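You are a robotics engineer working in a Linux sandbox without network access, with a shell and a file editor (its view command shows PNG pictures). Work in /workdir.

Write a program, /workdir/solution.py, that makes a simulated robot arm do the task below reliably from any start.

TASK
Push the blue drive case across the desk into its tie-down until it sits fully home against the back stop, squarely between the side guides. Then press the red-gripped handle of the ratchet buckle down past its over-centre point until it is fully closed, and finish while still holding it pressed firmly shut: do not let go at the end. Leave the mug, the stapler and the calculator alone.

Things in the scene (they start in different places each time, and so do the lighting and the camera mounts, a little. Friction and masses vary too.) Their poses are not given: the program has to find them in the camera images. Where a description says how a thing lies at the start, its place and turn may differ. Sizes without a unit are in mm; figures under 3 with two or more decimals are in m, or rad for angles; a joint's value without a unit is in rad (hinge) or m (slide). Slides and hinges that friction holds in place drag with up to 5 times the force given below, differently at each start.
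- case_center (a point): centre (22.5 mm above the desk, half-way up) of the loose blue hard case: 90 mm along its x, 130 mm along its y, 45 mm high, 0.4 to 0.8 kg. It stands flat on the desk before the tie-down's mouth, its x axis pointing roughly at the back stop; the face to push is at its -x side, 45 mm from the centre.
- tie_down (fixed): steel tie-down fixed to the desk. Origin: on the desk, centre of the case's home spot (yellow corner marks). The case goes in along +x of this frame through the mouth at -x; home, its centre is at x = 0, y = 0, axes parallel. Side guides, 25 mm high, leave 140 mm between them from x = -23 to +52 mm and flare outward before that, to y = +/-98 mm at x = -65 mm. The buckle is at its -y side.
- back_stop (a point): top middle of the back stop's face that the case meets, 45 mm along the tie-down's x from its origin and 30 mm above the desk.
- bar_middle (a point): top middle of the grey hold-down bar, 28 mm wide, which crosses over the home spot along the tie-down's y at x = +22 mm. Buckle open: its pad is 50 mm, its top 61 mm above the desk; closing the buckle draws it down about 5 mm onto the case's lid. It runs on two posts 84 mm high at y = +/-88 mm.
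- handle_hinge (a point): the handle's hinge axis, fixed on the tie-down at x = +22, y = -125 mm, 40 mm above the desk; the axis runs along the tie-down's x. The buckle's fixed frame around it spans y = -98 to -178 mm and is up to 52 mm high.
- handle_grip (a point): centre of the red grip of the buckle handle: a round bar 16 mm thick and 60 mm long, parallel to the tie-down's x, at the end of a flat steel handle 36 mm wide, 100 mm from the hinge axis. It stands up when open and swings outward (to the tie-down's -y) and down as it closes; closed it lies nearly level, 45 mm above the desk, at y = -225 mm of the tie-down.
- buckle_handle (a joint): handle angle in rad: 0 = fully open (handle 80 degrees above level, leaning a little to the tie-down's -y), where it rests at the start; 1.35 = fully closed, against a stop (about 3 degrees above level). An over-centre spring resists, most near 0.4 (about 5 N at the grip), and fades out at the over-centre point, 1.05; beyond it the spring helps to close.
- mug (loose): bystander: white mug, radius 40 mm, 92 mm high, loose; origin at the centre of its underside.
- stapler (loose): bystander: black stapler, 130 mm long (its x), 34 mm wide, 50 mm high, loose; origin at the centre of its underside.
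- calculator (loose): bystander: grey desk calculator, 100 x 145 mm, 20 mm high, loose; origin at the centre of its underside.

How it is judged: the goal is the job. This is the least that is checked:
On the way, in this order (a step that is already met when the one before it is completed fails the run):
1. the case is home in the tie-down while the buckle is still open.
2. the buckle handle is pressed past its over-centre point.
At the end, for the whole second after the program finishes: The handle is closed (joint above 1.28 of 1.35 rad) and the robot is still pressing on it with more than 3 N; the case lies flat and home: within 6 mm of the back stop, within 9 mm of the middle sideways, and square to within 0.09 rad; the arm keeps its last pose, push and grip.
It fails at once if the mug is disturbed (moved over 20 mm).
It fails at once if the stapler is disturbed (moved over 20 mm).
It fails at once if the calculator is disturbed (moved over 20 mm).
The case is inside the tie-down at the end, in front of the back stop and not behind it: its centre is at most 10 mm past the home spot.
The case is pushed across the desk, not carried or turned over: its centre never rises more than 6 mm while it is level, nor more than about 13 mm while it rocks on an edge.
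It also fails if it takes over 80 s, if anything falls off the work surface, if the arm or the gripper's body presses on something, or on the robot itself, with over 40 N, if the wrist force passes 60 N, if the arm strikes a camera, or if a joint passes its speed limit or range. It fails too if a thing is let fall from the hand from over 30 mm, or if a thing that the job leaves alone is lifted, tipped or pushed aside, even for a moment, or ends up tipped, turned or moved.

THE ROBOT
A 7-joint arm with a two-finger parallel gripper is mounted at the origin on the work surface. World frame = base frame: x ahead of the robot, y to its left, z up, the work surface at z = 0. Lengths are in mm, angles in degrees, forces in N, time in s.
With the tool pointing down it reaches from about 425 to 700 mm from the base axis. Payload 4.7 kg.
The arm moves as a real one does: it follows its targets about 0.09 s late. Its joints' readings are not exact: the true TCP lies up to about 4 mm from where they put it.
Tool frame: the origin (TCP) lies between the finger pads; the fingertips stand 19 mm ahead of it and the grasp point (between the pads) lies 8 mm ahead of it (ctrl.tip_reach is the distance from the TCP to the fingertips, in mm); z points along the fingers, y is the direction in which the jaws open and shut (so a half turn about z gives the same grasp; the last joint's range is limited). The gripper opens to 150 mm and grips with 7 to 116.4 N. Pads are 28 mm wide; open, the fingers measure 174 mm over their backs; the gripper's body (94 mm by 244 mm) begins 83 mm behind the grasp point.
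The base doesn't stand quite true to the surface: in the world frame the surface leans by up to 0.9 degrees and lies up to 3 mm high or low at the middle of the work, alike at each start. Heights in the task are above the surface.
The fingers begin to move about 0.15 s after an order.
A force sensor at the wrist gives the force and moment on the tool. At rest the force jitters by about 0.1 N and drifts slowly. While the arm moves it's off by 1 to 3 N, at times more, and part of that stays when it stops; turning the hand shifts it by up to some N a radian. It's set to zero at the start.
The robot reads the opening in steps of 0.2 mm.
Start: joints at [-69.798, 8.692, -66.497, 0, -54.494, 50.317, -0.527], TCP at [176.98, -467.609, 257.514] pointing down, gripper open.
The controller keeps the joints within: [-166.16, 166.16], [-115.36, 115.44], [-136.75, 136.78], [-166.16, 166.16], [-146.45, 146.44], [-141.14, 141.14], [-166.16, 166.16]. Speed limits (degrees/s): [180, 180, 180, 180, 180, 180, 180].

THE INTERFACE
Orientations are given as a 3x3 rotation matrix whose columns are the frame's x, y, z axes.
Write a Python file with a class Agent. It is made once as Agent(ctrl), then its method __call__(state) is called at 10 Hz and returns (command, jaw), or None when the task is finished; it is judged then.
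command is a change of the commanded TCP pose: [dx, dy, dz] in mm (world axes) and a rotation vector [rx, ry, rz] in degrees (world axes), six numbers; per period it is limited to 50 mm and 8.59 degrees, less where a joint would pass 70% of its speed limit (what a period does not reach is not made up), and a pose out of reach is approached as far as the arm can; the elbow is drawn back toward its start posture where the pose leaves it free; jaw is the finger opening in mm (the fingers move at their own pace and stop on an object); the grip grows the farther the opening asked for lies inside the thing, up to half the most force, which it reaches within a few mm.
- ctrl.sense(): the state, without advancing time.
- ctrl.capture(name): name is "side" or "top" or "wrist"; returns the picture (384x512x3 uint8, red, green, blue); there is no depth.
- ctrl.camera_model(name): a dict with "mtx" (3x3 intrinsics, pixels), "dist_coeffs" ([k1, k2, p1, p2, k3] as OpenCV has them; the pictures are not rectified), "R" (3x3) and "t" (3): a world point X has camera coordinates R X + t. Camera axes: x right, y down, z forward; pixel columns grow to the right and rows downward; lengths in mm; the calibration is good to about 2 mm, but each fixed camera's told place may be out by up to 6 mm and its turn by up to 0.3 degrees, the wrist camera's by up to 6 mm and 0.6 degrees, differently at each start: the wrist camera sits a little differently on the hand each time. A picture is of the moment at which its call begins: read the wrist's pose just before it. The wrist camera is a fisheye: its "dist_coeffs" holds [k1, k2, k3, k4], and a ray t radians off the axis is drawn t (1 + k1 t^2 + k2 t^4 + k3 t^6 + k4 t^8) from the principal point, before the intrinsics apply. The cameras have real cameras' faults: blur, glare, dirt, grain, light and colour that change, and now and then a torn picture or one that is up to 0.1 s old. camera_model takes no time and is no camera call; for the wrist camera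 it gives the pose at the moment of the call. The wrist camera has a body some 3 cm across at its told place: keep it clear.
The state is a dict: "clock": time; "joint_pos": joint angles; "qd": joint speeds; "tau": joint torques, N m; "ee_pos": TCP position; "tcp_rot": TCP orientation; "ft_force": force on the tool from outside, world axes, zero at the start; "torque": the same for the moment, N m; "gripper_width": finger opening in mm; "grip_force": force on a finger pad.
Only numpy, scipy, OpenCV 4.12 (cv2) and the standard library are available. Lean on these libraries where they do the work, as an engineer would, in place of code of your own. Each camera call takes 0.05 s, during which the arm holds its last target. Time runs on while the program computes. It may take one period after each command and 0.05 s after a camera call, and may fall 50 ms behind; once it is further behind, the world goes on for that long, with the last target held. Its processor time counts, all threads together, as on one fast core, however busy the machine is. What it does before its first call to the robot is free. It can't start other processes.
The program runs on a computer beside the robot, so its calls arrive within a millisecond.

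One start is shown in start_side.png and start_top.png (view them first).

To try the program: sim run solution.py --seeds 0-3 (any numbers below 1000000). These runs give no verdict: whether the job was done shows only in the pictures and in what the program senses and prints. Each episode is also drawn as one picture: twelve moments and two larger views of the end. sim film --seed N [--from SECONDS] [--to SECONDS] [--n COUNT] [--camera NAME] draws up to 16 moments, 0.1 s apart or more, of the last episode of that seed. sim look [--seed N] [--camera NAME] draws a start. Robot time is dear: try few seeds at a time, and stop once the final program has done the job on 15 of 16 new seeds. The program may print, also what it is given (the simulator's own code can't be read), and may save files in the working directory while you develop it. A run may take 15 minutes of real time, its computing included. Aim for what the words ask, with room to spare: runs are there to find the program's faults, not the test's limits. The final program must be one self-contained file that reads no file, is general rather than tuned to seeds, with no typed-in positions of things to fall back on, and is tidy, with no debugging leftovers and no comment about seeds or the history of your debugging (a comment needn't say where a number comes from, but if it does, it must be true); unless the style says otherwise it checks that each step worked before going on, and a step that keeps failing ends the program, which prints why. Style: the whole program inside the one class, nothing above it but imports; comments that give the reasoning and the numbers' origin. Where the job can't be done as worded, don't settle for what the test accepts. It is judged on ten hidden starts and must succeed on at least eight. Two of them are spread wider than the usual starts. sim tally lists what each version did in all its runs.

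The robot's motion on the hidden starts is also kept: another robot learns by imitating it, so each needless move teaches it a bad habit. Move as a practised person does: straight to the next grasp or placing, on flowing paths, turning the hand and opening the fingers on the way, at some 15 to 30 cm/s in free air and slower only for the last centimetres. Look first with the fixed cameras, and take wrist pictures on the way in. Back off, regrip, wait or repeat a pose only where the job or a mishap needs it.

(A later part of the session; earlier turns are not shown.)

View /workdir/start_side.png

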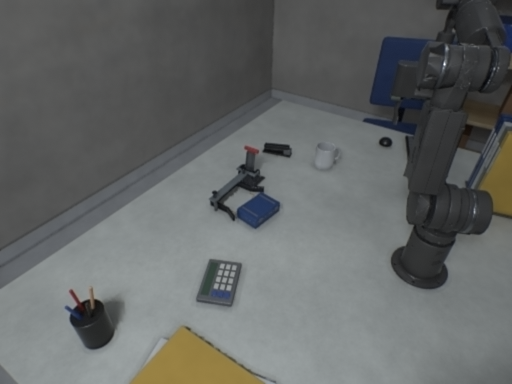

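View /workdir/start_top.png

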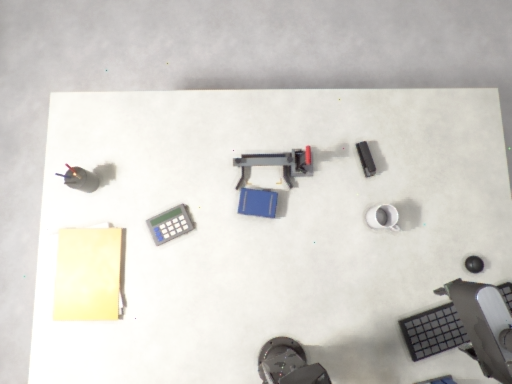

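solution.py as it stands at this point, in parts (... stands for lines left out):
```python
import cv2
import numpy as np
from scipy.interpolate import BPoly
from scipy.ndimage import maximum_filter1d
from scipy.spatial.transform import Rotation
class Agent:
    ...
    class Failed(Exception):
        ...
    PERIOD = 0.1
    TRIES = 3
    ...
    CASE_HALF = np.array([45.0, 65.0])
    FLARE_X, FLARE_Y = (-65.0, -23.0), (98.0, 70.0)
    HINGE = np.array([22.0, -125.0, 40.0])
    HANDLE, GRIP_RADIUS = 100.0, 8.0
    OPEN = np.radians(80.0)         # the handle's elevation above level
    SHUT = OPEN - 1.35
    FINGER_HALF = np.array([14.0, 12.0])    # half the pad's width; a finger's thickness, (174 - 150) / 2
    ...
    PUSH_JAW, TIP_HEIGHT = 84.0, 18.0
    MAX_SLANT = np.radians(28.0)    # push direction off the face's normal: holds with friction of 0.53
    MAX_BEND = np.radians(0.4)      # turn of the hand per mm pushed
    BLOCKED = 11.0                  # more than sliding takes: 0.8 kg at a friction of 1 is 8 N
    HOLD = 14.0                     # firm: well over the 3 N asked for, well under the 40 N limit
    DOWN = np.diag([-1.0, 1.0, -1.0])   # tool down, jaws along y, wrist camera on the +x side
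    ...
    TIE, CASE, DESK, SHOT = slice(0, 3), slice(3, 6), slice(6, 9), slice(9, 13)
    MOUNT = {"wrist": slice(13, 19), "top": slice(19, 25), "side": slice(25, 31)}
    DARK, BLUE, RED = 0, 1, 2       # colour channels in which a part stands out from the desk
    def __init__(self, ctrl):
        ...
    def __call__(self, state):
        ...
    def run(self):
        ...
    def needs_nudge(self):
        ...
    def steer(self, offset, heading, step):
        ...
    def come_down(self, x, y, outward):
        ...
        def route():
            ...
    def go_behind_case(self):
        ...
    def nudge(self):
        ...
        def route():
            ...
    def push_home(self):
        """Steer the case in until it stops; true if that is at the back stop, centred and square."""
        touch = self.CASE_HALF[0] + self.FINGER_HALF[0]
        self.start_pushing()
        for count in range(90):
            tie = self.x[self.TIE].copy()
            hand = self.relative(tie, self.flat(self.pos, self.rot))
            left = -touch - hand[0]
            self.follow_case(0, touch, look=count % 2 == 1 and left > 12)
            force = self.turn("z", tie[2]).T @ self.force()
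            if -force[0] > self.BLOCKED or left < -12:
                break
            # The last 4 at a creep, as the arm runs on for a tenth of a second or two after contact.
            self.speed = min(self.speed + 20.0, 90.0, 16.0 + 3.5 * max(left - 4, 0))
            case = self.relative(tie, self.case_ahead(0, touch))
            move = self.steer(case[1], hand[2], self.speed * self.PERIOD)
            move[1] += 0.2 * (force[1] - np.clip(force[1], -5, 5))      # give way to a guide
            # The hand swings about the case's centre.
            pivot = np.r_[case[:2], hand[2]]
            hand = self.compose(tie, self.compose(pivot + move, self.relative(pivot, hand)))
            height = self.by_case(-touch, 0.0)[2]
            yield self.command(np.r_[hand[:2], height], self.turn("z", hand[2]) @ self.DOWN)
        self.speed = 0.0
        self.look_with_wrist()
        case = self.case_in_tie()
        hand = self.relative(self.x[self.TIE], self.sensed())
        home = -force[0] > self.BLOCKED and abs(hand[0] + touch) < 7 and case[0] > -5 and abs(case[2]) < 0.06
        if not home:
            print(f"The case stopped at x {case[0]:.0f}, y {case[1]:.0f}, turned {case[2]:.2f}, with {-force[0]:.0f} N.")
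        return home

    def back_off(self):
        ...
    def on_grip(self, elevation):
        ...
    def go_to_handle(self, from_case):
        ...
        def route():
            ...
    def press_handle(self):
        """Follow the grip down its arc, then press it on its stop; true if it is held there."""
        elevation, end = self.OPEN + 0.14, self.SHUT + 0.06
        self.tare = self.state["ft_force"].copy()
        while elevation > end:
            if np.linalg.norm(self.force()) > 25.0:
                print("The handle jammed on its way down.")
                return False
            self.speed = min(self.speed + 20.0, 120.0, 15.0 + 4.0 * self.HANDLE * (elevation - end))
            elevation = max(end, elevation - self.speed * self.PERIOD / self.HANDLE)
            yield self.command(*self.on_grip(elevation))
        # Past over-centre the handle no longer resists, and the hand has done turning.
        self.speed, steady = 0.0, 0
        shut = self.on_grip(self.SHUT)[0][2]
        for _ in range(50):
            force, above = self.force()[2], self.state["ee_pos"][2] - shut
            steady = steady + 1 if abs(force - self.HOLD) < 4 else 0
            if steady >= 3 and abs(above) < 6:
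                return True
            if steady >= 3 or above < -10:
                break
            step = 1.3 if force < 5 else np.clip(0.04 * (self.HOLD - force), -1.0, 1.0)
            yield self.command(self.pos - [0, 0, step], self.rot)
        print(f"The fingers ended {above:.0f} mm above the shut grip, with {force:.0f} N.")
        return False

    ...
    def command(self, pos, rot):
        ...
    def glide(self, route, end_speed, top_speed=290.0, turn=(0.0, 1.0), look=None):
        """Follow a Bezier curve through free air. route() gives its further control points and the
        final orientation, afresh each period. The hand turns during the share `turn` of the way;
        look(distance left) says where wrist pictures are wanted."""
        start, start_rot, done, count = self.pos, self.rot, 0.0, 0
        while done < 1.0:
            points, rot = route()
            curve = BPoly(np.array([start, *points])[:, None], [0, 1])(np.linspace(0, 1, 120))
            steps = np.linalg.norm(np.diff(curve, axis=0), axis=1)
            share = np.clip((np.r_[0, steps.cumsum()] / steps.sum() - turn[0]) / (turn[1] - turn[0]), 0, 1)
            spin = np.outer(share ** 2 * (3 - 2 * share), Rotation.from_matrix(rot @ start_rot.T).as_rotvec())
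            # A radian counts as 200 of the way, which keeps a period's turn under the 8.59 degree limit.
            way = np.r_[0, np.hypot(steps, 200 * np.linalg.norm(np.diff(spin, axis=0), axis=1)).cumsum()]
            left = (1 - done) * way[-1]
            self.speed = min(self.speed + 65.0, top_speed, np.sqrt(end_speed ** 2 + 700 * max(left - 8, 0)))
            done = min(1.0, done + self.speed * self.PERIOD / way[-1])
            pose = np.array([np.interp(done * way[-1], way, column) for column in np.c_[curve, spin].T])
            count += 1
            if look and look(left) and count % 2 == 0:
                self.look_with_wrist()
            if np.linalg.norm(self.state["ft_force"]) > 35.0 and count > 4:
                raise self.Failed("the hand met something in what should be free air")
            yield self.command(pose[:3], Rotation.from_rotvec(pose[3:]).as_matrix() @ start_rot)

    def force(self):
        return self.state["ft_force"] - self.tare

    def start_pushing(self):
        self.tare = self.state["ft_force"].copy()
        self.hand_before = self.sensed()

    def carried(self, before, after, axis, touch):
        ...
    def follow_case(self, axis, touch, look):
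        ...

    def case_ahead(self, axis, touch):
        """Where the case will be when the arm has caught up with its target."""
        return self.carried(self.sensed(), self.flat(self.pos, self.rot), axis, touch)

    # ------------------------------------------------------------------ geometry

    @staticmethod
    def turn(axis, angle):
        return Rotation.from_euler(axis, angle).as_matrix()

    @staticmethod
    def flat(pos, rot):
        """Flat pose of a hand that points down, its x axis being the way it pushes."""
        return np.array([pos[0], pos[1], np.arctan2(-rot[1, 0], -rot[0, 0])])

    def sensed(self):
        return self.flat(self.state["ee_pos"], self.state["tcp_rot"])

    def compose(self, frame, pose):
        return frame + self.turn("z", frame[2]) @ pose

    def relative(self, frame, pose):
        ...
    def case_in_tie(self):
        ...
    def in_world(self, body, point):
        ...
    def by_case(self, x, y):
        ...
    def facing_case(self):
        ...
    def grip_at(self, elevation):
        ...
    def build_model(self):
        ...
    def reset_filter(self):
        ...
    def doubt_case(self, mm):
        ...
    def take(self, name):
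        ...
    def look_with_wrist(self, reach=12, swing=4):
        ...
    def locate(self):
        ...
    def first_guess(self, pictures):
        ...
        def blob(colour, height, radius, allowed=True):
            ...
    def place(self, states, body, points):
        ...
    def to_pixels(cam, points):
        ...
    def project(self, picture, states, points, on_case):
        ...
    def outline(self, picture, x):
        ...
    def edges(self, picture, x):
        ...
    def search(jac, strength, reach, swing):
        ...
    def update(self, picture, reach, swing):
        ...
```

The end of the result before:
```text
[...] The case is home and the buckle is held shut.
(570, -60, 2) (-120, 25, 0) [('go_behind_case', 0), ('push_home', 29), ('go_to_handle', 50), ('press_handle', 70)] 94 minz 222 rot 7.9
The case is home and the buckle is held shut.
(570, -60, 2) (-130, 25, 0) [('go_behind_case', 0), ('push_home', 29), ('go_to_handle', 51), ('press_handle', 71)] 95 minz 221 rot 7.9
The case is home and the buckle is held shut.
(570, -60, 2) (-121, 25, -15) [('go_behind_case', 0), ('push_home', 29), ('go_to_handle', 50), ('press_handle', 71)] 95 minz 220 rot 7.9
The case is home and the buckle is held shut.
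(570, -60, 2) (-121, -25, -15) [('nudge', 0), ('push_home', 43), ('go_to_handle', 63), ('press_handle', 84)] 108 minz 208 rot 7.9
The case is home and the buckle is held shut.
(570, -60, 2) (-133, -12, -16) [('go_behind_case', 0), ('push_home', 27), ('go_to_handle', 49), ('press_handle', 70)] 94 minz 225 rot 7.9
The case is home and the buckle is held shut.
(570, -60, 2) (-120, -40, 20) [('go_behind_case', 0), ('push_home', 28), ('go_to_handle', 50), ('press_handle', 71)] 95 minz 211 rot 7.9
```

```bash
cd /workdir; python3 - <<'E'
s=open('solution.py').read()
s=s.replace("""            done = min(1.0, done + self.speed * self.PERIOD / way[-1])
""","""            done = self.advance(done, 1.0, self.speed * self.PERIOD / way[-1])
""")
s=s.replace("""elevation = max(end, elevation - self.speed * self.PERIOD / self.HANDLE)""","""elevation = self.advance(elevation, end, -self.speed * self.PERIOD / self.HANDLE)""")
s=s.replace("""    def force(self):
""","""    @staticmethod
    def advance(value, end, step):
        \"\"\"One step toward the end, taking in a remnant so small that it would be a stutter.\"\"\"
        return end if abs(end - value) < 1.5 * abs(step) else value + step

    def force(self):
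""")
s=s.replace("""            move = self.steer(case[1], hand[2], self.speed * self.PERIOD)
""","""            step = self.speed * self.PERIOD
            free = np.clip(-self.relative(case, hand)[0] - touch - 2.0, 0.0, step)     # straight until contact
            move = self.turn("z", hand[2]) @ [free, 0, 0] + self.steer(case[1], hand[2], step - free)
""")
open('solution.py','w').write(s)
E
cat > ana.py <<'E'
import pickle,sys,glob,numpy as np,cv2
from solution import Agent
np.set_printoptions(precision=1,suppress=True,linewidth=220)
a=Agent(None); K=[1,1,57.3]
def show(f,v):
    log,pics,fin=pickle.load(open(f,'rb')); x=pics[-1]['x']; T=x[:3]
    ph=[];
    for l in log:
        n=l['ph'].split('/')[0]
        if not ph or ph[-1][0]!=n: ph.append((n,round(l['st']['clock'],1)))
    def mx(n,k): return max([np.linalg.norm((l['st']['ft_force']-l['tare'])[k]) for l in log if l['ph']==n]+[0])
    e=log[-1]; a.x=x
    tip=a.turn('z',T[2]).T@(e['st']['ee_pos']+19*e['st']['tcp_rot'][:,2]-a.in_world(a.TIE,[0,0,0]))
    print(f[7:],'start',a.relative(pics[1]['x'][:3],pics[1]['x'][3:6])*K,'end',a.relative(T,x[3:6])*K,'tip',tip,'F',e['st']['ft_force']-e['tare'],'latF %.1f'%max([abs((a.turn('z',T[2]).T@(l['st']['ft_force']-l['tare']))[1]) for l in log if l['ph']=='push_home']+[0]),'rej',sum(not p['ok'] for p in pics),'/',len(pics))
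    print('    ',ph,'desk',x[6:9]*[1,57,57],'mount',x[13:16],'dTie',(T-pics[1]['x'][:3])*K)
    if not v: return
    P={}
    for p in pics: P[p['st']['clock']]=p
    for l in log:
        st=l['st']
        if st['clock']>.7 and 'come_down' in l['ph'] and st['ee_pos'][2]>200: continue
        R=a.turn('z',T[2]); p=P.get(st['clock'])
        print('%.2f'%st['clock'],l['ph'][:12].ljust(12),R.T@(l['pos']-[*T[:2],0]),R.T@(st['ee_pos']-[*T[:2],0]),'%.1f'%((a.flat(st['ee_pos'],st['tcp_rot'])[2]-T[2])*57.3),'F',R.T@(st['ft_force']-l['tare']),'case',a.relative(l['x'][:3],l['x'][3:6])*K,(p['ok'],(p['x']-p['x0'])[3:6]*K,round(p['x'][12],2)) if p else '')
if __name__=='__main__':
    for f in sorted(glob.glob('data/r_*'))[-int(sys.argv[1]):]: show(f,len(sys.argv)>2)
E
cat solution.py devtail.py > dev.py; sim run dev.py --seeds 0-0;  sim run dev.py --seeds 2-2; python3 ana.py 2 v
```

```text
seed 0: ran (14.84 s, 0.09 s of it while the program computed)
  peaks (forces smoothed over 0.04 s; joint_speed as a share of its limit): {'wrist_N': 18.98, 'joint_speed': 0.52}
  printed:
    The case is home and the buckle is held shut.
    661_12
seed 0 drawn, picture: /workdir/pics/film_10_0.png
1 run
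seed 2: ran (12.15 s, 0.1 s of it while the program computed)
  peaks (forces smoothed over 0.04 s; joint_speed as a share of its limit): {'wrist_N': 20.32, 'joint_speed': 0.54}
  printed:
    The case is home and the buckle is held shut.
    576_145
seed 2 drawn, picture: /workdir/pics/film_11_2.png
1 run
1799219057_661_12.pkl start [-116.5   41.5    7.7] end [-0.   0.8  0.8] tip [  22.1 -220.5   54.5] F [-0.2  1.6 11.5] latF 1.2 rej 1 / 20
     [('nudge', 0.0), ('push_home', 6.4), ('go_to_handle', 9.0), ('press_handle', 11.1), ('', 13.4)] desk [0.4 0.5 0. ] mount [ 1.3  1.3 -2.6] dTie [-1.6  1.3  0.6]
0.00 nudge/come_d [-376.3 -557.   257.5] [-377.3 -557.3  248.5] -57.8 F [0. 0. 0.] case [-116.5   41.5    7.7] (True, array([-2.5, -1.7,  0.4]), np.float64(0.0))
0.29 nudge/come_d [-371.9 -544.8  257.5] [-376.9 -557.2  248.7] -57.9 F [ 0.4 -1.1  0.4] case [-116.5   41.5    7.7] 
0.39 nudge/come_d [-365.3 -526.5  257.4] [-377.1 -554.6  252.6] -58.5 F [ 0.2 -2.1  4.2] case [-116.5   41.5    7.7] 
0.49 nudge/come_d [-356.6 -502.3  257.2] [-375.3 -543.4  254.8] -58.7 F [-1.1 -2.   3.1] case [-116.5   41.5    7.7] 
0.59 nudge/come_d [-347.  -475.7  257. ] [-363.9 -521.4  256. ] -57.6 F [-2.7 -2.9  2. ] case [-116.5   41.5    7.7] 
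0.69 nudge/come_d [-337.5 -449.5  256.7] [-354.2 -496.2  256.3] -56.2 F [-0.6 -0.6  2.9] case [-116.5   41.5    7.7] 
2.89 nudge/come_d [-141.8   95.5  167. ] [-162.7   57.1  192.2] 7.2 F [-1.5 -2.6  3.9] case [-117.3   41.8    7.9] (True, array([-2.6,  2.7,  0.6]), np.float64(-0.01))
3.04 nudge/come_d [-139.4  115.2  146.9] [-157.7   78.5  177.6] 7.2 F [-6.1 -3.9  6.2] case [-117.3   41.8    7.9] 
3.14 nudge/come_d [-134.8  127.6  122.2] [-143.1   92.4  160.7] 6.7 F [ 3.1 -3.9  3. ] case [-117.2   42.     7.6] (True, array([-0.7, -1.4, -0.2]), np.float64(0.0))
3.29 nudge/come_d [-132.3  132.2   99.4] [-146.8  121.1  140.9] 8.1 F [-7.8  1.9  7.3] case [-117.2   42.     7.6] 
3.39 nudge/come_d [-130.9  134.4   79.2] [-134.1  132.1  120.4] 8.0 F [ 1.5 -2.5  3. ] case [-117.3   42.3    7.5] (True, array([-0.6, -0. ,  0. ]), np.float64(0.03))
3.54 nudge/come_d [-130.8  133.9   62.6] [-135.6  135.2   96.6] 7.8 F [-5.1 -2.9  5.2] case [-117.3   42.3    7.5] 
3.64 nudge/come_d [-130.3  132.2   50.2] [-130.   137.5   77.3] 7.7 F [ 0.6 -0.5 -0. ] case [-117.9   42.6    7.5] (True, array([ 1. ,  0.7, -0.1]), np.float64(-0.02))
3.79 nudge/come_d [-129.   130.6   42.3] [-133.8  134.7   60.2] 7.7 F [-3.2 -2.9  5.4] case [-117.9   42.6    7.5] 
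3.89 nudge/come_d [-128.7  128.1   38.6] [-131.   134.1   49.1] 7.7 F [-1.5 -1.8  1. ] case [-117.9   42.6    7.5] 
3.99 nudge/come_d [-128.4  126.1   37.7] [-128.7  131.9   41.7] 7.6 F [-1.8 -1.1  2.3] case [-117.9   42.6    7.5] 
4.09 nudge        [-127.5  119.1   37.7] [-128.3  128.8   38.6] 7.5 F [0. 0. 0.] case [-117.9   42.6    7.5] 
4.19 nudge        [-126.3  110.2   37.7] [-127.7  125.1   37. ] 7.5 F [0.6 1.  1.1] case [-123.    42.2    7.9] (True, array([-5.4,  0.4,  0.4]), np.float64(0.01))
4.34 nudge        [-125.2  101.3   37.7] [-126.7  115.5   34.3] 7.4 F [ 0.5 -0.4 -0.6] case [-122.7   38.3    7.8] 
4.44 nudge        [-124.    92.4   37.7] [-125.3  109.7   35.7] 7.6 F [ 0.3  1.7 -0.4] case [-122.9   33.4    9.1] (True, array([-1.7,  1.3,  1.1]), np.float64(0.01))
4.59 nudge        [-122.9   83.7   37.7] [-122.8   96.4   36.9] 7.3 F [ 0.8  0.7 -0.6] case [-120.8   20.1    8.8] 
4.69 nudge        [-122.    77.1   37.7] [-122.6   89.3   37.4] 7.4 F [-0.2  0.3  0. ] case [-121.3   14.4    8.9] (True, array([-0.4,  1.4,  0.1]), np.float64(0.03))
4.84 nudge        [-121.4   72.6   37.7] [-122.    81.2   37.6] 7.4 F [ 0.3  1.  -0.3] case [-120.6    6.3    9. ] 
4.94 nudge/glide  [-125.6   77.5   37.9] [-122.1   77.3   37.7] 7.6 F [ 0.2  0.9 -0. ] case [-119.9   -2.     9. ] (True, array([ 0.3, -0. ,  0. ]), np.float64(0.03))
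5.09 nudge/glide  [-136.5   84.5   38.1] [-122.1   73.6   37.8] 7.5 F [ 0.6  0.4 -0.3] case [-119.9   -2.     9. ] 
5.19 nudge/glide  [-155.3   89.3   38.3] [-124.9   72.5   38.1] 6.8 F [ 2.4 -2.3  0.5] case [-119.9   -2.     9. ] 
5.29 nudge/glide  [-175.1   87.7   38.3] [-137.8   78.7   38.3] 7.0 F [ 2.8 -1.7 -0. ] case [-119.9   -2.     9. ] 
5.39 nudge/glide  [-193.    79.1   38.3] [-159.1   87.6   38.6] 7.7 F [ 1.5 -1.9 -0.5] case [-119.9   -2.     9. ] 
5.49 nudge/glide  [-205.7   63.8   38.2] [-179.2   86.4   39. ] 8.3 F [ 0.8 -1.8  1. ] case [-117.5   -0.8    6.7] (True, array([ 2.9, -0. , -2.3]), np.float64(0.0))
5.64 nudge/glide  [-207.2   46.9   38. ] [-198.6   75.7   38.6] 8.6 F [-0.4  0.4 -0.7] case [-117.5   -0.8    6.7] 
5.74 nudge/glide  [-207.1   27.    37.9] [-207.6   62.6   39.6] 8.6 F [ 0.3 -0.8  2.2] case [-117.    -1.4    6.7] (True, array([ 1. , -1. ,  0.1]), np.float64(0.01))
5.89 nudge/glide  [-201.6    9.1   37.5] [-206.8   42.    38.6] 7.3 F [ 0.5 -0.6  1.1] case [-117.    -1.4    6.7] 
5.99 nudge/glide  [-195.3   -2.6   37.4] [-205.2   26.3   38.8] 7.5 F [0.3 1.3 1.3] case [-116.8   -1.6    6.9] (True, array([ 0.2, -0.3,  0.2]), np.float64(0.01))
6.14 nudge/glide  [-188.4   -9.4   37.2] [-199.5   -0.4   38.2] 6.2 F [ 0.5 -1.7  0.3] case [-116.8   -1.6    6.9] 
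6.24 nudge/glide  [-184.2  -11.    37.2] [-197.    -4.3   36.8] 7.0 F [-2.4  5.3  0.6] case [-116.8   -1.6    6.9] 
6.34 nudge/glide  [-180.7  -11.1   37.2] [-192.5   -9.7   35.9] 7.3 F [-0.7 -0.5  0.4] case [-116.8   -1.6    6.9] 
6.44 push_home    [-174.3   -9.8   37.3] [-184.2  -13.    36.7] 7.0 F [0. 0. 0.] case [-116.8   -1.6    6.9] 
6.54 push_home    [-166.2   -4.8   36.9] [-178.5  -13.3   37. ] 6.8 F [-0.9  0.3  0.4] case [-114.2   -4.2    8.1] (True, array([ 2.1, -3. ,  1.2]), np.float64(-0.02))
6.69 push_home    [-157.2   -0.4   36.9] [-171.5   -9.5   37.2] 5.9 F [0.4 0.9 1.1] case [-114.2   -4.2    8.1] 
6.79 push_home    [-148.2    0.    36.9] [-167.1   -6.2   36.3] 3.0 F [-1.5  0.3  0. ] case [-110.2   -4.7    4.3] (True, array([-1.3,  0.3, -1.2]), np.float64(0.0))
6.94 push_home    [-139.2    0.8   37. ] [-155.5   -0.2   36.7] 0.2 F [-0.2  0.9  0.7] case [-98.6  -1.6   1.5] 
7.04 push_home    [-130.3    1.9   37. ] [-150.     2.5   36.3] 0.3 F [-2.  -0.   1.1] case [-93.7  -0.8   0.3] (True, array([-0.8, -1.7, -1.2]), np.float64(-0.02))
7.19 push_home    [-121.3    2.7   37.1] [-135.8    4.8   37.1] 0.3 F [-0.1  1.2  0.6] case [-79.5   1.5   0.4] 
7.29 push_home    [-112.4    3.    37.1] [-131.3    3.6   36.9] 0.4 F [-3.5  0.   1.3] case [-75.    0.4   0.4] (True, array([-0.5,  0.2, -0. ]), np.float64(-0.02))
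7.44 push_home    [-103.4    3.3   37.2] [-117.6    3.8   37.2] 0.2 F [-0.4  1.2 -0.2] case [-61.3   0.4   0.2] 
7.54 push_home    [-94.4   3.4  37.3] [-112.6    3.2   36.9] 0.2 F [-2.8  1.1  1.5] case [-56.3  -0.3   0.2] (False, array([0., 0., 0.]), np.float64(-0.02))
7.69 push_home    [-85.4   3.5  37.4] [-99.2   3.5  37.3] 0.0 F [-0.4  1.1  0.2] case [-42.9  -0.1   0.1] 
7.79 push_home    [-76.4   3.4  37.4] [-94.5   3.3  37.1] 0.1 F [-3.1  1.2  1.8] case [-39.7   0.3   0.1] (True, array([-1.7,  0.7, -0. ]), np.float64(-0.0))
7.94 push_home    [-70.    3.3  37.5] [-80.9   3.7  37.5] 0.0 F [-0.3  1.1  0.3] case [-26.1   0.6   0. ] 
8.04 push_home    [-65.9   3.3  37.5] [-77.    3.4  37.2] 0.1 F [-2.6  0.9  1.4] case [-22.2   0.3   0.1] 
8.14 push_home    [-63.2   3.2  37.6] [-69.4   3.4  37.3] 0.0 F [ 0.1  0.5 -0.1] case [-14.7   0.4   0. ] 
8.24 push_home    [-61.5   3.2  37.6] [-66.    3.3  37.3] 0.0 F [-0.8  0.6  0.4] case [-11.2   0.2   0. ] 
8.34 push_home    [-59.9   3.2  37.6] [-63.3   3.3  37.4] 0.0 F [-0.6  0.4  0.3] case [-8.5  0.2  0. ] 
8.44 push_home    [-58.3   3.2  37.7] [-61.6   3.3  37.4] 0.0 F [-1.   0.5 -0.3] case [-6.8  0.2  0. ] 
8.54 push_home    [-56.7   3.2  37.7] [-59.9   3.3  37.5] 0.0 F [-0.6  0.8 -0.4] case [-5.1  0.3  0. ] 
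8.64 push_home    [-55.1   3.2  37.7] [-58.2   3.3  37.6] 0.0 F [-0.7  0.3 -0.5] case [-3.4  0.3  0. ] 
8.74 push_home    [-53.5   3.2  37.7] [-57.5   3.1  37.6] 0.4 F [-2.2  0.1  1.9] case [-2.7  0.4  0.5] 
8.84 push_home    [-51.9   3.2  37.7] [-57.4   3.   37.6] 0.4 F [-6.7  0.2  4.6] case [-2.6  0.4  0.5] 
8.94 push_home    [-50.3   3.2  37.7] [-57.4   3.   37.6] 0.5 F [-9.7 -0.   7.1] case [-2.6  0.3  0.5] 
9.04 go_to_handle [-56.2   3.1  40. ] [-57.4   2.9  37.6] 0.5 F [-12.6  -0.2   9.5] case [-0.   0.8  0.8] (True, array([ 2.4, -0. ,  0.2]), np.float64(-0.0))
9.19 go_to_handle [-62.    2.2  51.3] [-57.4   2.9  37.7] 0.5 F [-12.7   0.3   6.9] case [-0.   0.8  0.8] 
9.29 go_to_handle [-62.4  -1.   70.5] [-57.4   2.5  40.9] 0.4 F [-2.   1.3 -4.9] case [-0.   0.8  0.8] 
9.39 go_to_handle [-57.2  -6.9  91.4] [-58.    2.2  54.6] 0.2 F [-0.6  1.7  1.2] case [-0.   0.8  0.8] 
9.49 go_to_handle [-51.2 -12.4 104.8] [-60.2  -2.   71.2] -0.8 F [-1.1  1.2 -1. ] case [-0.   0.8  0.8] 
9.59 go_to_handle [-45.7 -17.4 114.4] [-53.2 -12.9  91.3] -4.6 F [2.3 1.3 2.6] case [-0.   0.8  0.8] 
9.69 go_to_handle [-40.3 -22.2 122.1] [-45.5 -26.2 106.7] -10.6 F [ 2.5 -3.2  0.3] case [-0.   0.8  0.8] 
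9.79 go_to_handle [-34.9 -27.1 128.7] [-39.8 -24.7 119. ] -16.5 F [1.  2.2 1.1] case [-0.   0.8  0.8] 
9.89 go_to_handle [-29.6 -32.1 134.4] [-35.4 -26.2 126.6] -22.2 F [ 0.2  1.3 -1.4] case [-0.   0.8  0.8] 
9.99 go_to_handle [-24.2 -37.3 139.5] [-31.2 -28.  133.7] -27.9 F [0.2 2.8 0.4] case [-0.   0.8  0.8] 
10.09 go_to_handle [-18.6 -42.8 144. ] [-28.  -33.9 137.1] -33.7 F [ 1.1  0.9 -0.8] case [-0.   0.8  0.8] 
10.19 go_to_handle [-13.  -48.7 148.1] [-22.2 -38.7 142.2] -39.7 F [ 0.2  2.7 -0.1] case [-0.   0.8  0.8] 
10.29 go_to_handle [ -7.  -55.2 151.7] [-13.6 -42.6 146. ] -46.0 F [ 3.6  2.2 -1.1] case [-0.   0.8  0.8] 
10.39 go_to_handle [ -0.9 -62.6 154.9] [ -7.9 -48.6 149.7] -52.6 F [ 1.7  2.  -1.2] case [-0.   0.8  0.8] 
10.49 go_to_handle [  4.9 -70.  157.2] [ -1.7 -55.4 152.8] -59.6 F [ 2.5  1.2 -1. ] case [-0.   0.8  0.8] 
10.59 go_to_handle [ 10.  -77.7 158.7] [  4.6 -62.7 155.1] -66.9 F [ 2.8  1.8 -1. ] case [-0.   0.8  0.8] 
10.69 go_to_handle [ 14.5 -85.7 159.4] [  9.3 -70.6 156.9] -73.6 F [ 4.1  0.5 -0.5] case [-0.   0.8  0.8] 
10.79 go_to_handle [ 18.  -93.9 159.4] [ 13.5 -76.8 157.9] -79.5 F [ 2.3  0.5 -1.3] case [-0.   0.8  0.8] 
10.89 go_to_handle [  20.1 -101.4  158.6] [ 17.8 -84.8 158.2] -84.3 F [ 4.1  0.6 -1.6] case [-0.   0.8  0.8] 
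10.99 go_to_handle [  20.6 -107.2  157.5] [ 20.8 -93.2 158. ] -87.7 F [ 3.9  0.7 -2. ] case [-0.   0.8  0.8] 
11.09 press_handle [  20.6 -116.   157.9] [  21.5 -101.5  157.8] -89.5 F [0. 0. 0.] case [-0.   0.8  0.8] 
11.19 press_handle [  20.6 -126.9  157.5] [  22.8 -107.8  157.7] -90.1 F [-1.2  3.2 -0.6] case [-0.   0.8  0.8] 
11.29 press_handle [  20.6 -139.9  155.6] [  23.8 -117.   157.6] -90.2 F [-0.5  1.5  0.6] case [-0.   0.8  0.8] 
11.39 press_handle [  20.6 -152.4  152.2] [  23.5 -129.   157.9] -90.2 F [-0.1  3.7  2.1] case [-0.   0.8  0.8] 
11.49 press_handle [  20.7 -164.4  147.4] [  23.5 -141.8  156.3] -90.2 F [-0.4  4.9  0.4] case [-0.   0.8  0.8] 
11.59 press_handle [  20.7 -175.7  141.3] [  23.6 -154.4  153. ] -90.0 F [-0.6  5.3  2.9] case [-0.   0.8  0.8] 
11.69 press_handle [  20.8 -186.1  134. ] [  23.7 -166.5  148.3] -90.0 F [0.  4.  4.1] case [-0.   0.8  0.8] 
11.79 press_handle [  20.9 -195.6  125.6] [  23.8 -178.   142.1] -90.0 F [-0.1  4.1  3.8] case [-0.   0.8  0.8] 
11.89 press_handle [  21.  -203.9  116.2] [  23.9 -188.7  134.7] -90.0 F [1.  3.1 3.1] case [-0.   0.8  0.8] 
11.99 press_handle [  21.1 -211.1  105.9] [  24.  -198.4  125.9] -89.9 F [1.  3.4 3.2] case [-0.   0.8  0.8] 
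12.09 press_handle [  21.2 -216.9   95. ] [  23.8 -207.2  116.2] -89.9 F [1.3 2.8 3. ] case [-0.   0.8  0.8] 
12.19 press_handle [  21.2 -220.2   87.1] [  23.1 -214.8  105.4] -89.9 F [0.3 1.2 2.8] case [-0.   0.8  0.8] 
12.29 press_handle [  21.3 -221.8   82.3] [  21.6 -222.9   96. ] -90.2 F [-0.7  2.4  0.4] case [-0.   0.8  0.8] 
12.39 press_handle [  21.3 -222.9   78.6] [  21.7 -234.8   92.4] -90.9 F [-1.3 -2.5  2. ] case [-0.   0.8  0.8] 
12.49 press_handle [  21.3 -222.9   77.3] [  22.5 -232.8   88.1] -90.7 F [-0.7 -0.7  2.7] case [-0.   0.8  0.8] 
12.59 press_handle [  21.3 -222.9   76. ] [  21.8 -231.4   82.8] -90.6 F [-0.7  0.2  1.7] case [-0.   0.8  0.8] 
12.69 press_handle [  21.3 -222.9   74.7] [  21.7 -227.4   79.7] -90.3 F [-0.4  1.7  2.1] case [-0.   0.8  0.8] 
12.79 press_handle [  21.3 -222.9   73.4] [  21.9 -223.6   77.4] -90.0 F [-0.5  2.2  2.1] case [-0.   0.8  0.8] 
12.89 press_handle [  21.3 -222.9   72.1] [  22.  -220.    75.3] -89.7 F [-0.5  1.6  2.1] case [-0.   0.8  0.8] 
12.99 press_handle [  21.3 -222.9   71.9] [  22.  -219.5   74.8] -90.0 F [-0.1  4.5  9.4] case [-0.   0.8  0.8] 
13.09 press_handle [  21.3 -222.9   71.7] [  22.  -219.3   74.8] -89.9 F [-0.5  1.5  9.2] case [-0.   0.8  0.8] 
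13.19 press_handle [  21.3 -222.9   71.6] [  22.  -219.4   74.8] -89.9 F [-0.5  1.3 10.7] case [-0.   0.8  0.8] 
13.29 press_handle [  21.3 -222.9   71.5] [  22.  -219.3   74.8] -89.8 F [-0.6  1.5 10.6] case [-0.   0.8  0.8] 
13.39              [  21.3 -222.9   71.5] [  22.  -219.3   74.8] -89.8 F [-0.5  1.5 11.5] case [-0.   0.8  0.8] 
1799219072_576_145.pkl start [-121.8   24.8  -15. ] end [-3.6 -0.2  0.2] tip [  20.6 -222.9   55.8] F [-0.1 -0.2 12.3] latF 2.1 rej 0 / 14
     [('go_behind_case', 0.0), ('push_home', 3.9), ('go_to_handle', 6.5), ('press_handle', 8.6), ('', 10.7)] desk [ 0.5  0.9 -0.3] mount [ 2.1  7.3 -0.6] dTie [-4.9  1.3 -0.1]
0.00 go_behind_ca [-290.2 -663.2  257.5] [-289.7 -663.8  248.5] -59.7 F [0. 0. 0.] case [-121.8   24.8  -15. ] (True, array([ 1.4, -0.7, -0.1]), np.float64(0.0))
0.30 go_behind_ca [-288.4 -650.3  257.5] [-289.5 -663.7  248.8] -59.7 F [ 0.9 -2.   0.3] case [-121.8   24.8  -15. ] 
0.40 go_behind_ca [-285.7 -631.   257.4] [-290.6 -660.   252.6] -60.2 F [ 0.4 -2.3  3. ] case [-121.8   24.8  -15. ] 
0.50 go_behind_ca [-282.2 -605.4  257.2] [-293.  -648.5  254.7] -60.5 F [-1.2 -2.8  2.9] case [-121.8   24.8  -15. ] 
0.60 go_behind_ca [-278.3 -577.1  257. ] [-286.7 -626.2  255.4] -59.8 F [ 2.4 -0.   3. ] case [-121.8   24.8  -15. ] 
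0.70 go_behind_ca [-274.4 -549.   256.7] [-282.2 -599.6  255.7] -58.7 F [ 1.7 -0.4  3.5] case [-121.8   24.8  -15. ] 
2.70 go_behind_ca [-201.3   -8.5  175.2] [-212.6  -56.4  197.4] -15.3 F [-0.  -0.5  3.3] case [-122.4   24.7  -14.9] (True, array([-6. ,  1.7,  0.1]), np.float64(-0.01))
2.85 go_behind_ca [-204.4   12.5  155.3] [-212.9  -30.4  184.1] -14.6 F [-4.4 -3.9  6.2] case [-122.4   24.7  -14.9] 
2.95 go_behind_ca [-202.1   28.   131. ] [-203.3  -12.   169.2] -15.6 F [ 1.  -2.   2.5] case [-122.7   24.3  -15.1] (True, array([-0.5, -0.9, -0.3]), np.float64(-0.01))
3.10 go_behind_ca [-200.5   36.4  106.6] [-209.    15.7  151.1] -14.0 F [-1.7 -4.2  7.6] case [-122.7   24.3  -15.1] 
3.20 go_behind_ca [-198.8   40.8   85.1] [-200.8   27.8  127.4] -15.2 F [ 3.  -0.8  2.5] case [-122.7   24.   -15.2] (True, array([-1. , -0.3, -0. ]), np.float64(-0.0))
3.35 go_behind_ca [-198.    42.    66.9] [-202.9   34.7  102.6] -15.2 F [-1.5 -2.7  8.1] case [-122.7   24.   -15.2] 
3.45 go_behind_ca [-196.    42.3   52.9] [-198.4   42.6   82.3] -15.0 F [0.8 1.4 2.9] case [-122.5   23.8  -15.3] (True, array([-0.8, -0.2,  0. ]), np.float64(-0.0))
3.60 go_behind_ca [-194.4   41.6   43. ] [-202.2   42.6   63.8] -14.7 F [-2.6 -1.7  6.2] case [-122.5   23.8  -15.3] 
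3.70 go_behind_ca [-192.1   41.1   37.9] [-196.7   45.7   51. ] -14.7 F [1.5 0.9 1.8] case [-122.5   23.8  -15.3] 
3.80 go_behind_ca [-189.    40.2   35.7] [-195.1   43.9   42.1] -14.8 F [-0.1  0.   2.6] case [-122.5   23.8  -15.3] 
3.90 push_home    [-183.1   37.4   35.7] [-192.3   41.9   37.5] -14.9 F [0. 0. 0.] case [-122.5   23.8  -15.3] 
4.00 push_home    [-177.6   28.2   35.3] [-188.7   39.4   34.6] -14.7 F [0.6 1.2 0.1] case [-122.8   23.5  -15.4] (True, array([-0.4, -0. , -0.2]), np.float64(0.0))
4.15 push_home    [-171.    18.8   35.3] [-183.8   32.5   32.3] -13.7 F [-0.3 -0.2  0.2] case [-122.7   23.3  -15.4] 
4.25 push_home    [-163.6   10.    35. ] [-178.6   24.6   32.2] -10.1 F [ 0.5 -0.3 -0.1] case [-119.3   21.2  -11.2] (True, array([-2.1,  2.7,  0.6]), np.float64(0.01))
4.40 push_home    [-155.7    1.7   35.1] [-170.9   13.2   32.3] -6.3 F [-1.   0.7  0.3] case [-111.4   13.6   -7.4] 
4.50 push_home    [-147.5   -2.5   34.8] [-166.9    5.8   32. ] -2.6 F [-2.4  2.1  1.4] case [-107.1   11.1   -3.4] (True, array([1.1, 1.1, 0.2]), np.float64(0.0))
4.65 push_home    [-138.8   -4.9   35. ] [-156.5   -5.9   31.8] -0.5 F [-1.2 -0.7  1.4] case [-96.9   1.5  -1.3] 
4.75 push_home    [-130.    -6.7   34.9] [-148.4   -8.4   32. ] -0.1 F [-0.9 -0.1 -1.4] case [-88.7   0.9  -0.8] (True, array([1.1, 1. , 0.1]), np.float64(0.01))
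4.90 push_home    [-121.1   -7.9   35. ] [-136.7   -8.5   33.9] -0.1 F [-1.6 -0.7 -0.2] case [-77.1   0.8  -0.8] 
5.00 push_home    [-112.1   -8.7   34.9] [-130.3   -6.7   34. ] -0.1 F [-1.4 -0.6 -2.3] case [-70.9   2.6  -1. ] (True, array([ 0.4,  0.2, -0.2]), np.float64(0.0))
5.15 push_home    [-103.1   -9.    35.1] [-120.6   -5.1   35. ] 0.3 F [-3.7  1.5  0.6] case [-61.3   4.7  -0.5] 
5.25 push_home    [-94.1  -9.4  35.2] [-111.7   -6.8   34.9] 0.7 F [-0.7  0.7 -0. ] case [-54.7   3.9  -0.1] (True, array([-1.7,  0.9, -0. ]), np.float64(0.03))
5.40 push_home    [-85.1  -9.7  35.3] [-100.2   -8.7   35.2] 0.3 F [-0.8  1.2  0.4] case [-43.2   1.6  -0.5] 
5.50 push_home    [-76.1  -9.7  35.4] [-93.4  -9.3  35.1] 0.3 F [-3.1  0.   0.5] case [-36.4   0.9  -0.4] (True, array([ 0.2, -0.3,  0.1]), np.float64(0.01))
5.65 push_home    [-70.   -9.7  35.6] [-81.1 -10.5  35.5] -0.0 F [-0.3  0.5 -0.1] case [-24.   -0.6  -0.7] 
5.75 push_home    [-66.1  -9.7  35.7] [-75.8 -10.4  35.3] 0.0 F [-1.1 -0.6  0.8] case [-18.7  -0.5  -0.6] 
5.85 push_home    [-63.5  -9.7  35.8] [-69.3  -9.5  35.4] 0.1 F [-0.4 -0.  -0.6] case [-12.3   0.4  -0.6] 
5.95 push_home    [-61.8  -9.7  35.9] [-65.9  -9.8  35.5] 0.1 F [-1.   0.1 -0.9] case [-8.8  0.1 -0.6] 
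6.05 push_home    [-60.2  -9.7  35.9] [-63.5  -9.8  35.6] 0.0 F [-1.1  0.3 -0.7] case [-6.4  0.  -0.6] 
6.15 push_home    [-58.6  -9.8  35.9] [-61.8  -9.8  35.7] 0.0 F [-0.9  0.4 -1. ] case [-4.7 -0.  -0.6] 
6.25 push_home    [-57.   -9.8  36. ] [-61.   -9.9  35.7] 0.1 F [-3.1 -0.2  0.7] case [-4.  -0.  -0.6] 
6.35 push_home    [-55.4  -9.8  36. ] [-60.8 -10.2  35.8] 0.2 F [-7.   0.1  4.1] case [-3.8 -0.2 -0.5] 
6.45 push_home    [-53.8  -9.8  36. ] [-60.7 -10.4  35.8] 0.3 F [-10.1  -0.4   7. ] case [-3.7 -0.4 -0.4] 
6.55 go_to_handle [-59.8  -9.8  38.2] [-60.6 -10.6  35.9] 0.4 F [-13.3  -0.4   9.6] case [-3.6 -0.2  0.2] (True, array([0.4, 0.6, 0.5]), np.float64(0.0))
6.70 go_to_handle [-65.5 -10.5  49.6] [-60.6 -10.7  36. ] 0.4 F [-14.1   0.7   7.4] case [-3.6 -0.2  0.2] 
6.80 go_to_handle [-65.8 -13.1  68.8] [-60.9 -11.   39.9] 0.1 F [-3.9  1.4 -5.3] case [-3.6 -0.2  0.2] 
6.90 go_to_handle [-60.5 -17.8  89.4] [-62.1 -11.6  52. ] -0.1 F [ 0.3 -0.2 -1.1] case [-3.6 -0.2  0.2] 
7.00 go_to_handle [-54.6 -22.1 102.6] [-63.5 -15.7  69.8] -1.2 F [-1.9 -0.4 -1.1] case [-3.6 -0.2  0.2] 
7.10 go_to_handle [-49.1 -26.2 112.2] [-54.  -23.6  89.9] -5.2 F [0.7 1.  2.8] case [-3.6 -0.2  0.2] 
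7.20 go_to_handle [-43.6 -30.1 120. ] [-46.8 -31.4 103.2] -10.9 F [ 2.3 -3.5  1.6] case [-3.6 -0.2  0.2] 
7.30 go_to_handle [-38.2 -34.1 126.6] [-45.  -31.2 112.4] -16.7 F [ 0.1 -0.1 -0.7] case [-3.6 -0.2  0.2] 
7.40 go_to_handle [-32.7 -38.3 132.5] [-39.4 -31.1 123.1] -22.4 F [0.2 0.  1.1] case [-3.6 -0.2  0.2] 
7.50 go_to_handle [-27.2 -42.7 137.7] [-33.1 -32.6 129.2] -28.1 F [ 0.6 -0.2  0.1] case [-3.6 -0.2  0.2] 
7.60 go_to_handle [-21.4 -47.4 142.4] [-27.1 -36.5 134.8] -34.2 F [ 0.4 -0.6  1.3] case [-3.6 -0.2  0.2] 
7.70 go_to_handle [-15.5 -52.6 146.7] [-21.6 -40.6 139.3] -40.3 F [-0.   0.3 -0. ] case [-3.6 -0.2  0.2] 
7.80 go_to_handle [ -9.2 -58.4 150.6] [-15.7 -45.3 143.5] -46.6 F [-0.7  0.2  0.8] case [-3.6 -0.2  0.2] 
7.90 go_to_handle [ -2.8 -65.  153.9] [ -9.6 -50.6 147.2] -53.3 F [-1.2 -0.9  0.5] case [-3.6 -0.2  0.2] 
8.00 go_to_handle [  3.2 -71.8 156.3] [ -3.1 -56.6 150.5] -60.4 F [-0.2  0.4  1. ] case [-3.6 -0.2  0.2] 
8.10 go_to_handle [  8.7 -78.9 158. ] [  3.3 -63.1 152.9] -67.5 F [ 1.2 -0.6  1.4] case [-3.6 -0.2  0.2] 
8.20 go_to_handle [ 13.4 -86.5 158.7] [  9.6 -67.7 154.4] -74.1 F [-0.4 -0.2  0.3] case [-3.6 -0.2  0.2] 
8.30 go_to_handle [ 17.  -94.3 158.7] [ 15.9 -74.3 155.3] -80.0 F [-1.   0.1  0.3] case [-3.6 -0.2  0.2] 
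8.40 go_to_handle [  18.9 -101.5  157.9] [ 19.6 -83.  155.8] -84.8 F [ 0.8 -0.2 -0.2] case [-3.6 -0.2  0.2] 
8.50 go_to_handle [  19.4 -106.6  156.9] [ 21.9 -91.9 156. ] -88.0 F [ 0.9 -1.  -0.3] case [-3.6 -0.2  0.2] 
8.60 press_handle [  19.4 -115.4  157.3] [  22.6 -100.4  156.3] -89.7 F [0. 0. 0.] case [-3.6 -0.2  0.2] 
8.70 press_handle [  19.4 -126.3  156.9] [  23.2 -107.4  156.6] -90.3 F [ 0.2 -1.   1. ] case [-3.6 -0.2  0.2] 
8.80 press_handle [  19.4 -139.3  155. ] [  23.6 -114.9  156.6] -90.2 F [0.5 1.6 2.3] case [-3.6 -0.2  0.2] 
8.90 press_handle [  19.4 -151.8  151.7] [  24.  -126.7  157.1] -90.3 F [-0.5  4.2  4.6] case [-3.6 -0.2  0.2] 
9.00 press_handle [  19.5 -163.9  147. ] [  24.2 -139.   155.9] -90.3 F [-2.2  4.8  4.7] case [-3.6 -0.2  0.2] 
9.10 press_handle [  19.6 -175.2  140.9] [  24.2 -152.   152.9] -90.3 F [0.6 4.9 4.8] case [-3.6 -0.2  0.2] 
9.20 press_handle [  19.8 -185.6  133.7] [  24.3 -164.3  148.4] -90.2 F [1.2 5.4 4.6] case [-3.6 -0.2  0.2] 
9.30 press_handle [  19.9 -195.1  125.3] [  24.5 -176.1  142.6] -90.2 F [1.2 3.9 6.5] case [-3.6 -0.2  0.2] 
9.40 press_handle [  20.1 -203.5  115.9] [  24.5 -187.1  135.3] -90.2 F [1.4 3.3 7. ] case [-3.6 -0.2  0.2] 
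9.50 press_handle [  20.2 -210.7  105.7] [  24.6 -197.1  126.7] -90.1 F [2.2 1.2 5.5] case [-3.6 -0.2  0.2] 
9.60 press_handle [  20.4 -216.6   94.7] [  24.7 -206.   117.1] -90.1 F [3.5 0.1 5. ] case [-3.6 -0.2  0.2] 
9.70 press_handle [  20.5 -219.8   86.9] [  24.1 -213.6  106.5] -90.0 F [4.4 0.1 5.1] case [-3.6 -0.2  0.2] 
9.80 press_handle [  20.6 -221.5   82. ] [  21.  -221.5   95.2] -90.1 F [0.9 0.7 2. ] case [-3.6 -0.2  0.2] 
9.90 press_handle [  20.7 -222.6   78.4] [  19.9 -231.    87.3] -90.7 F [ 0.4 -5.2  1.6] case [-3.6 -0.2  0.2] 
10.00 press_handle [  20.7 -222.6   77.1] [  20.1 -230.4   82.3] -90.5 F [-0.4  0.5  2.5] case [-3.6 -0.2  0.2] 
10.10 press_handle [  20.7 -222.6   75.8] [  20.3 -229.6   78.7] -90.5 F [ 0.3 -1.9  1. ] case [-3.6 -0.2  0.2] 
10.20 press_handle [  20.7 -222.6   74.5] [  20.6 -225.8   77.1] -90.2 F [ 0.1 -0.2  1.7] case [-3.6 -0.2  0.2] 
10.30 press_handle [  20.7 -222.6   73.2] [  20.6 -223.2   75.8] -90.0 F [ 0.4 -0.1  1.4] case [-3.6 -0.2  0.2] 
10.40 press_handle [  20.7 -222.6   71.9] [  20.6 -221.7   75.1] -90.1 F [-0.5  0.   3.9] case [-3.6 -0.2  0.2] 
10.50 press_handle [  20.7 -222.6   71.7] [  20.6 -221.7   74.8] -90.4 F [-0.3 -0.2 10.1] case [-3.6 -0.2  0.2] 
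10.60 press_handle [  20.7 -222.6   71.6] [  20.6 -221.7   74.8] -90.4 F [-0.3 -0.3 11.5] case [-3.6 -0.2  0.2] 
10.70              [  20.7 -222.6   71.6] [  20.6 -221.7   74.8] -90.4 F [-0.1 -0.2 12.3] case [-3.6 -0.2  0.2]
```

View /workdir/pics/film_10_0.png

```bash
cd /workdir; sim film --seed 0 --from 11 --to 14.5 --n 12 --camera side; cat > fin.py <<'E'
import pickle,sys,glob,numpy as np,cv2
from solution import Agent
a=Agent(None); out=[]
for f in sorted(glob.glob('data/r_*'))[-int(sys.argv[1]):]:
    log,pics,fin=pickle.load(open(f,'rb')); a.x=pics[-1]['x']; r=[]
    for n,m,im in fin[:2]:
        P=a.in_world(a.TIE,[10,-90,40]); uv=a.to_pixels(m,m['R']@P+m['t']); sc=3.2 if n=='side' else 1.7
        if n=='wrist': uv=np.array([275,200])
        M=np.array([[sc,0,220-uv[0]*sc],[0,sc,150-uv[1]*sc]])
        r.append(cv2.warpAffine((255*(im[...,::-1]/255.)**.7).astype(np.uint8),M,(440,300),flags=2))
    p=pics[-1]; r[1]=cv2.resize((255*(p['image'][60:260,140:433,::-1]/255.)**.7).astype(np.uint8),(440,300))
    cv2.putText(r[0],f[18:-4],(5,15),0,.5,(0,255,255)); out.append(np.hstack(r))
if len(out)%2: out.append(out[0]*0)
cv2.imwrite('m1.png',np.vstack([np.hstack(out[k:k+2]) for k in range(0,len(out),2)]))
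E
python3 fin.py 2
```

View /workdir/m1.png

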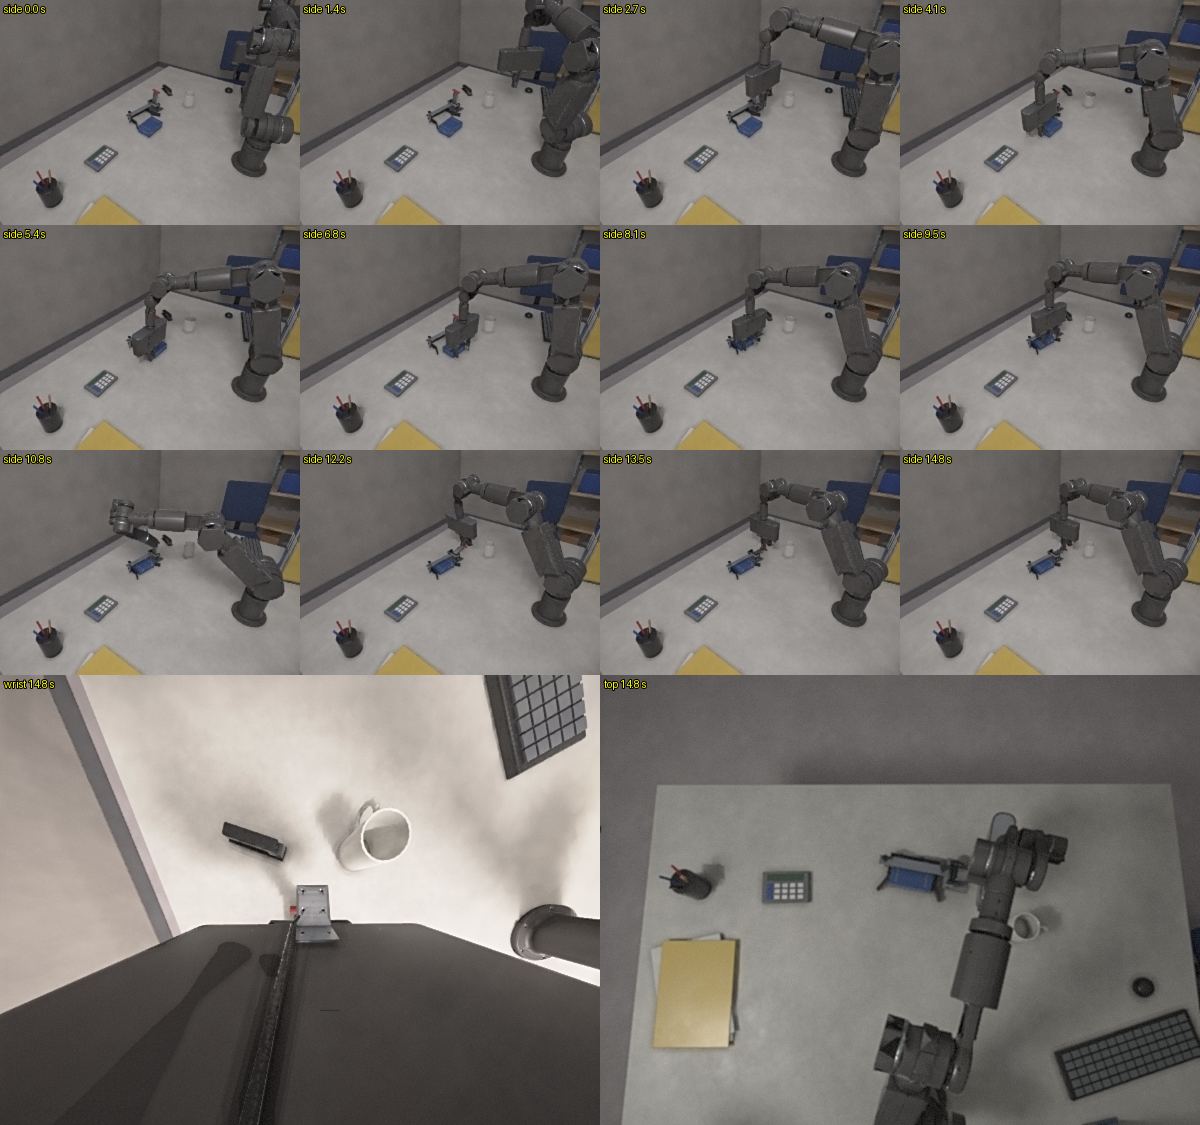

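```text
picture: /workdir/pics/part_1_0.png
```

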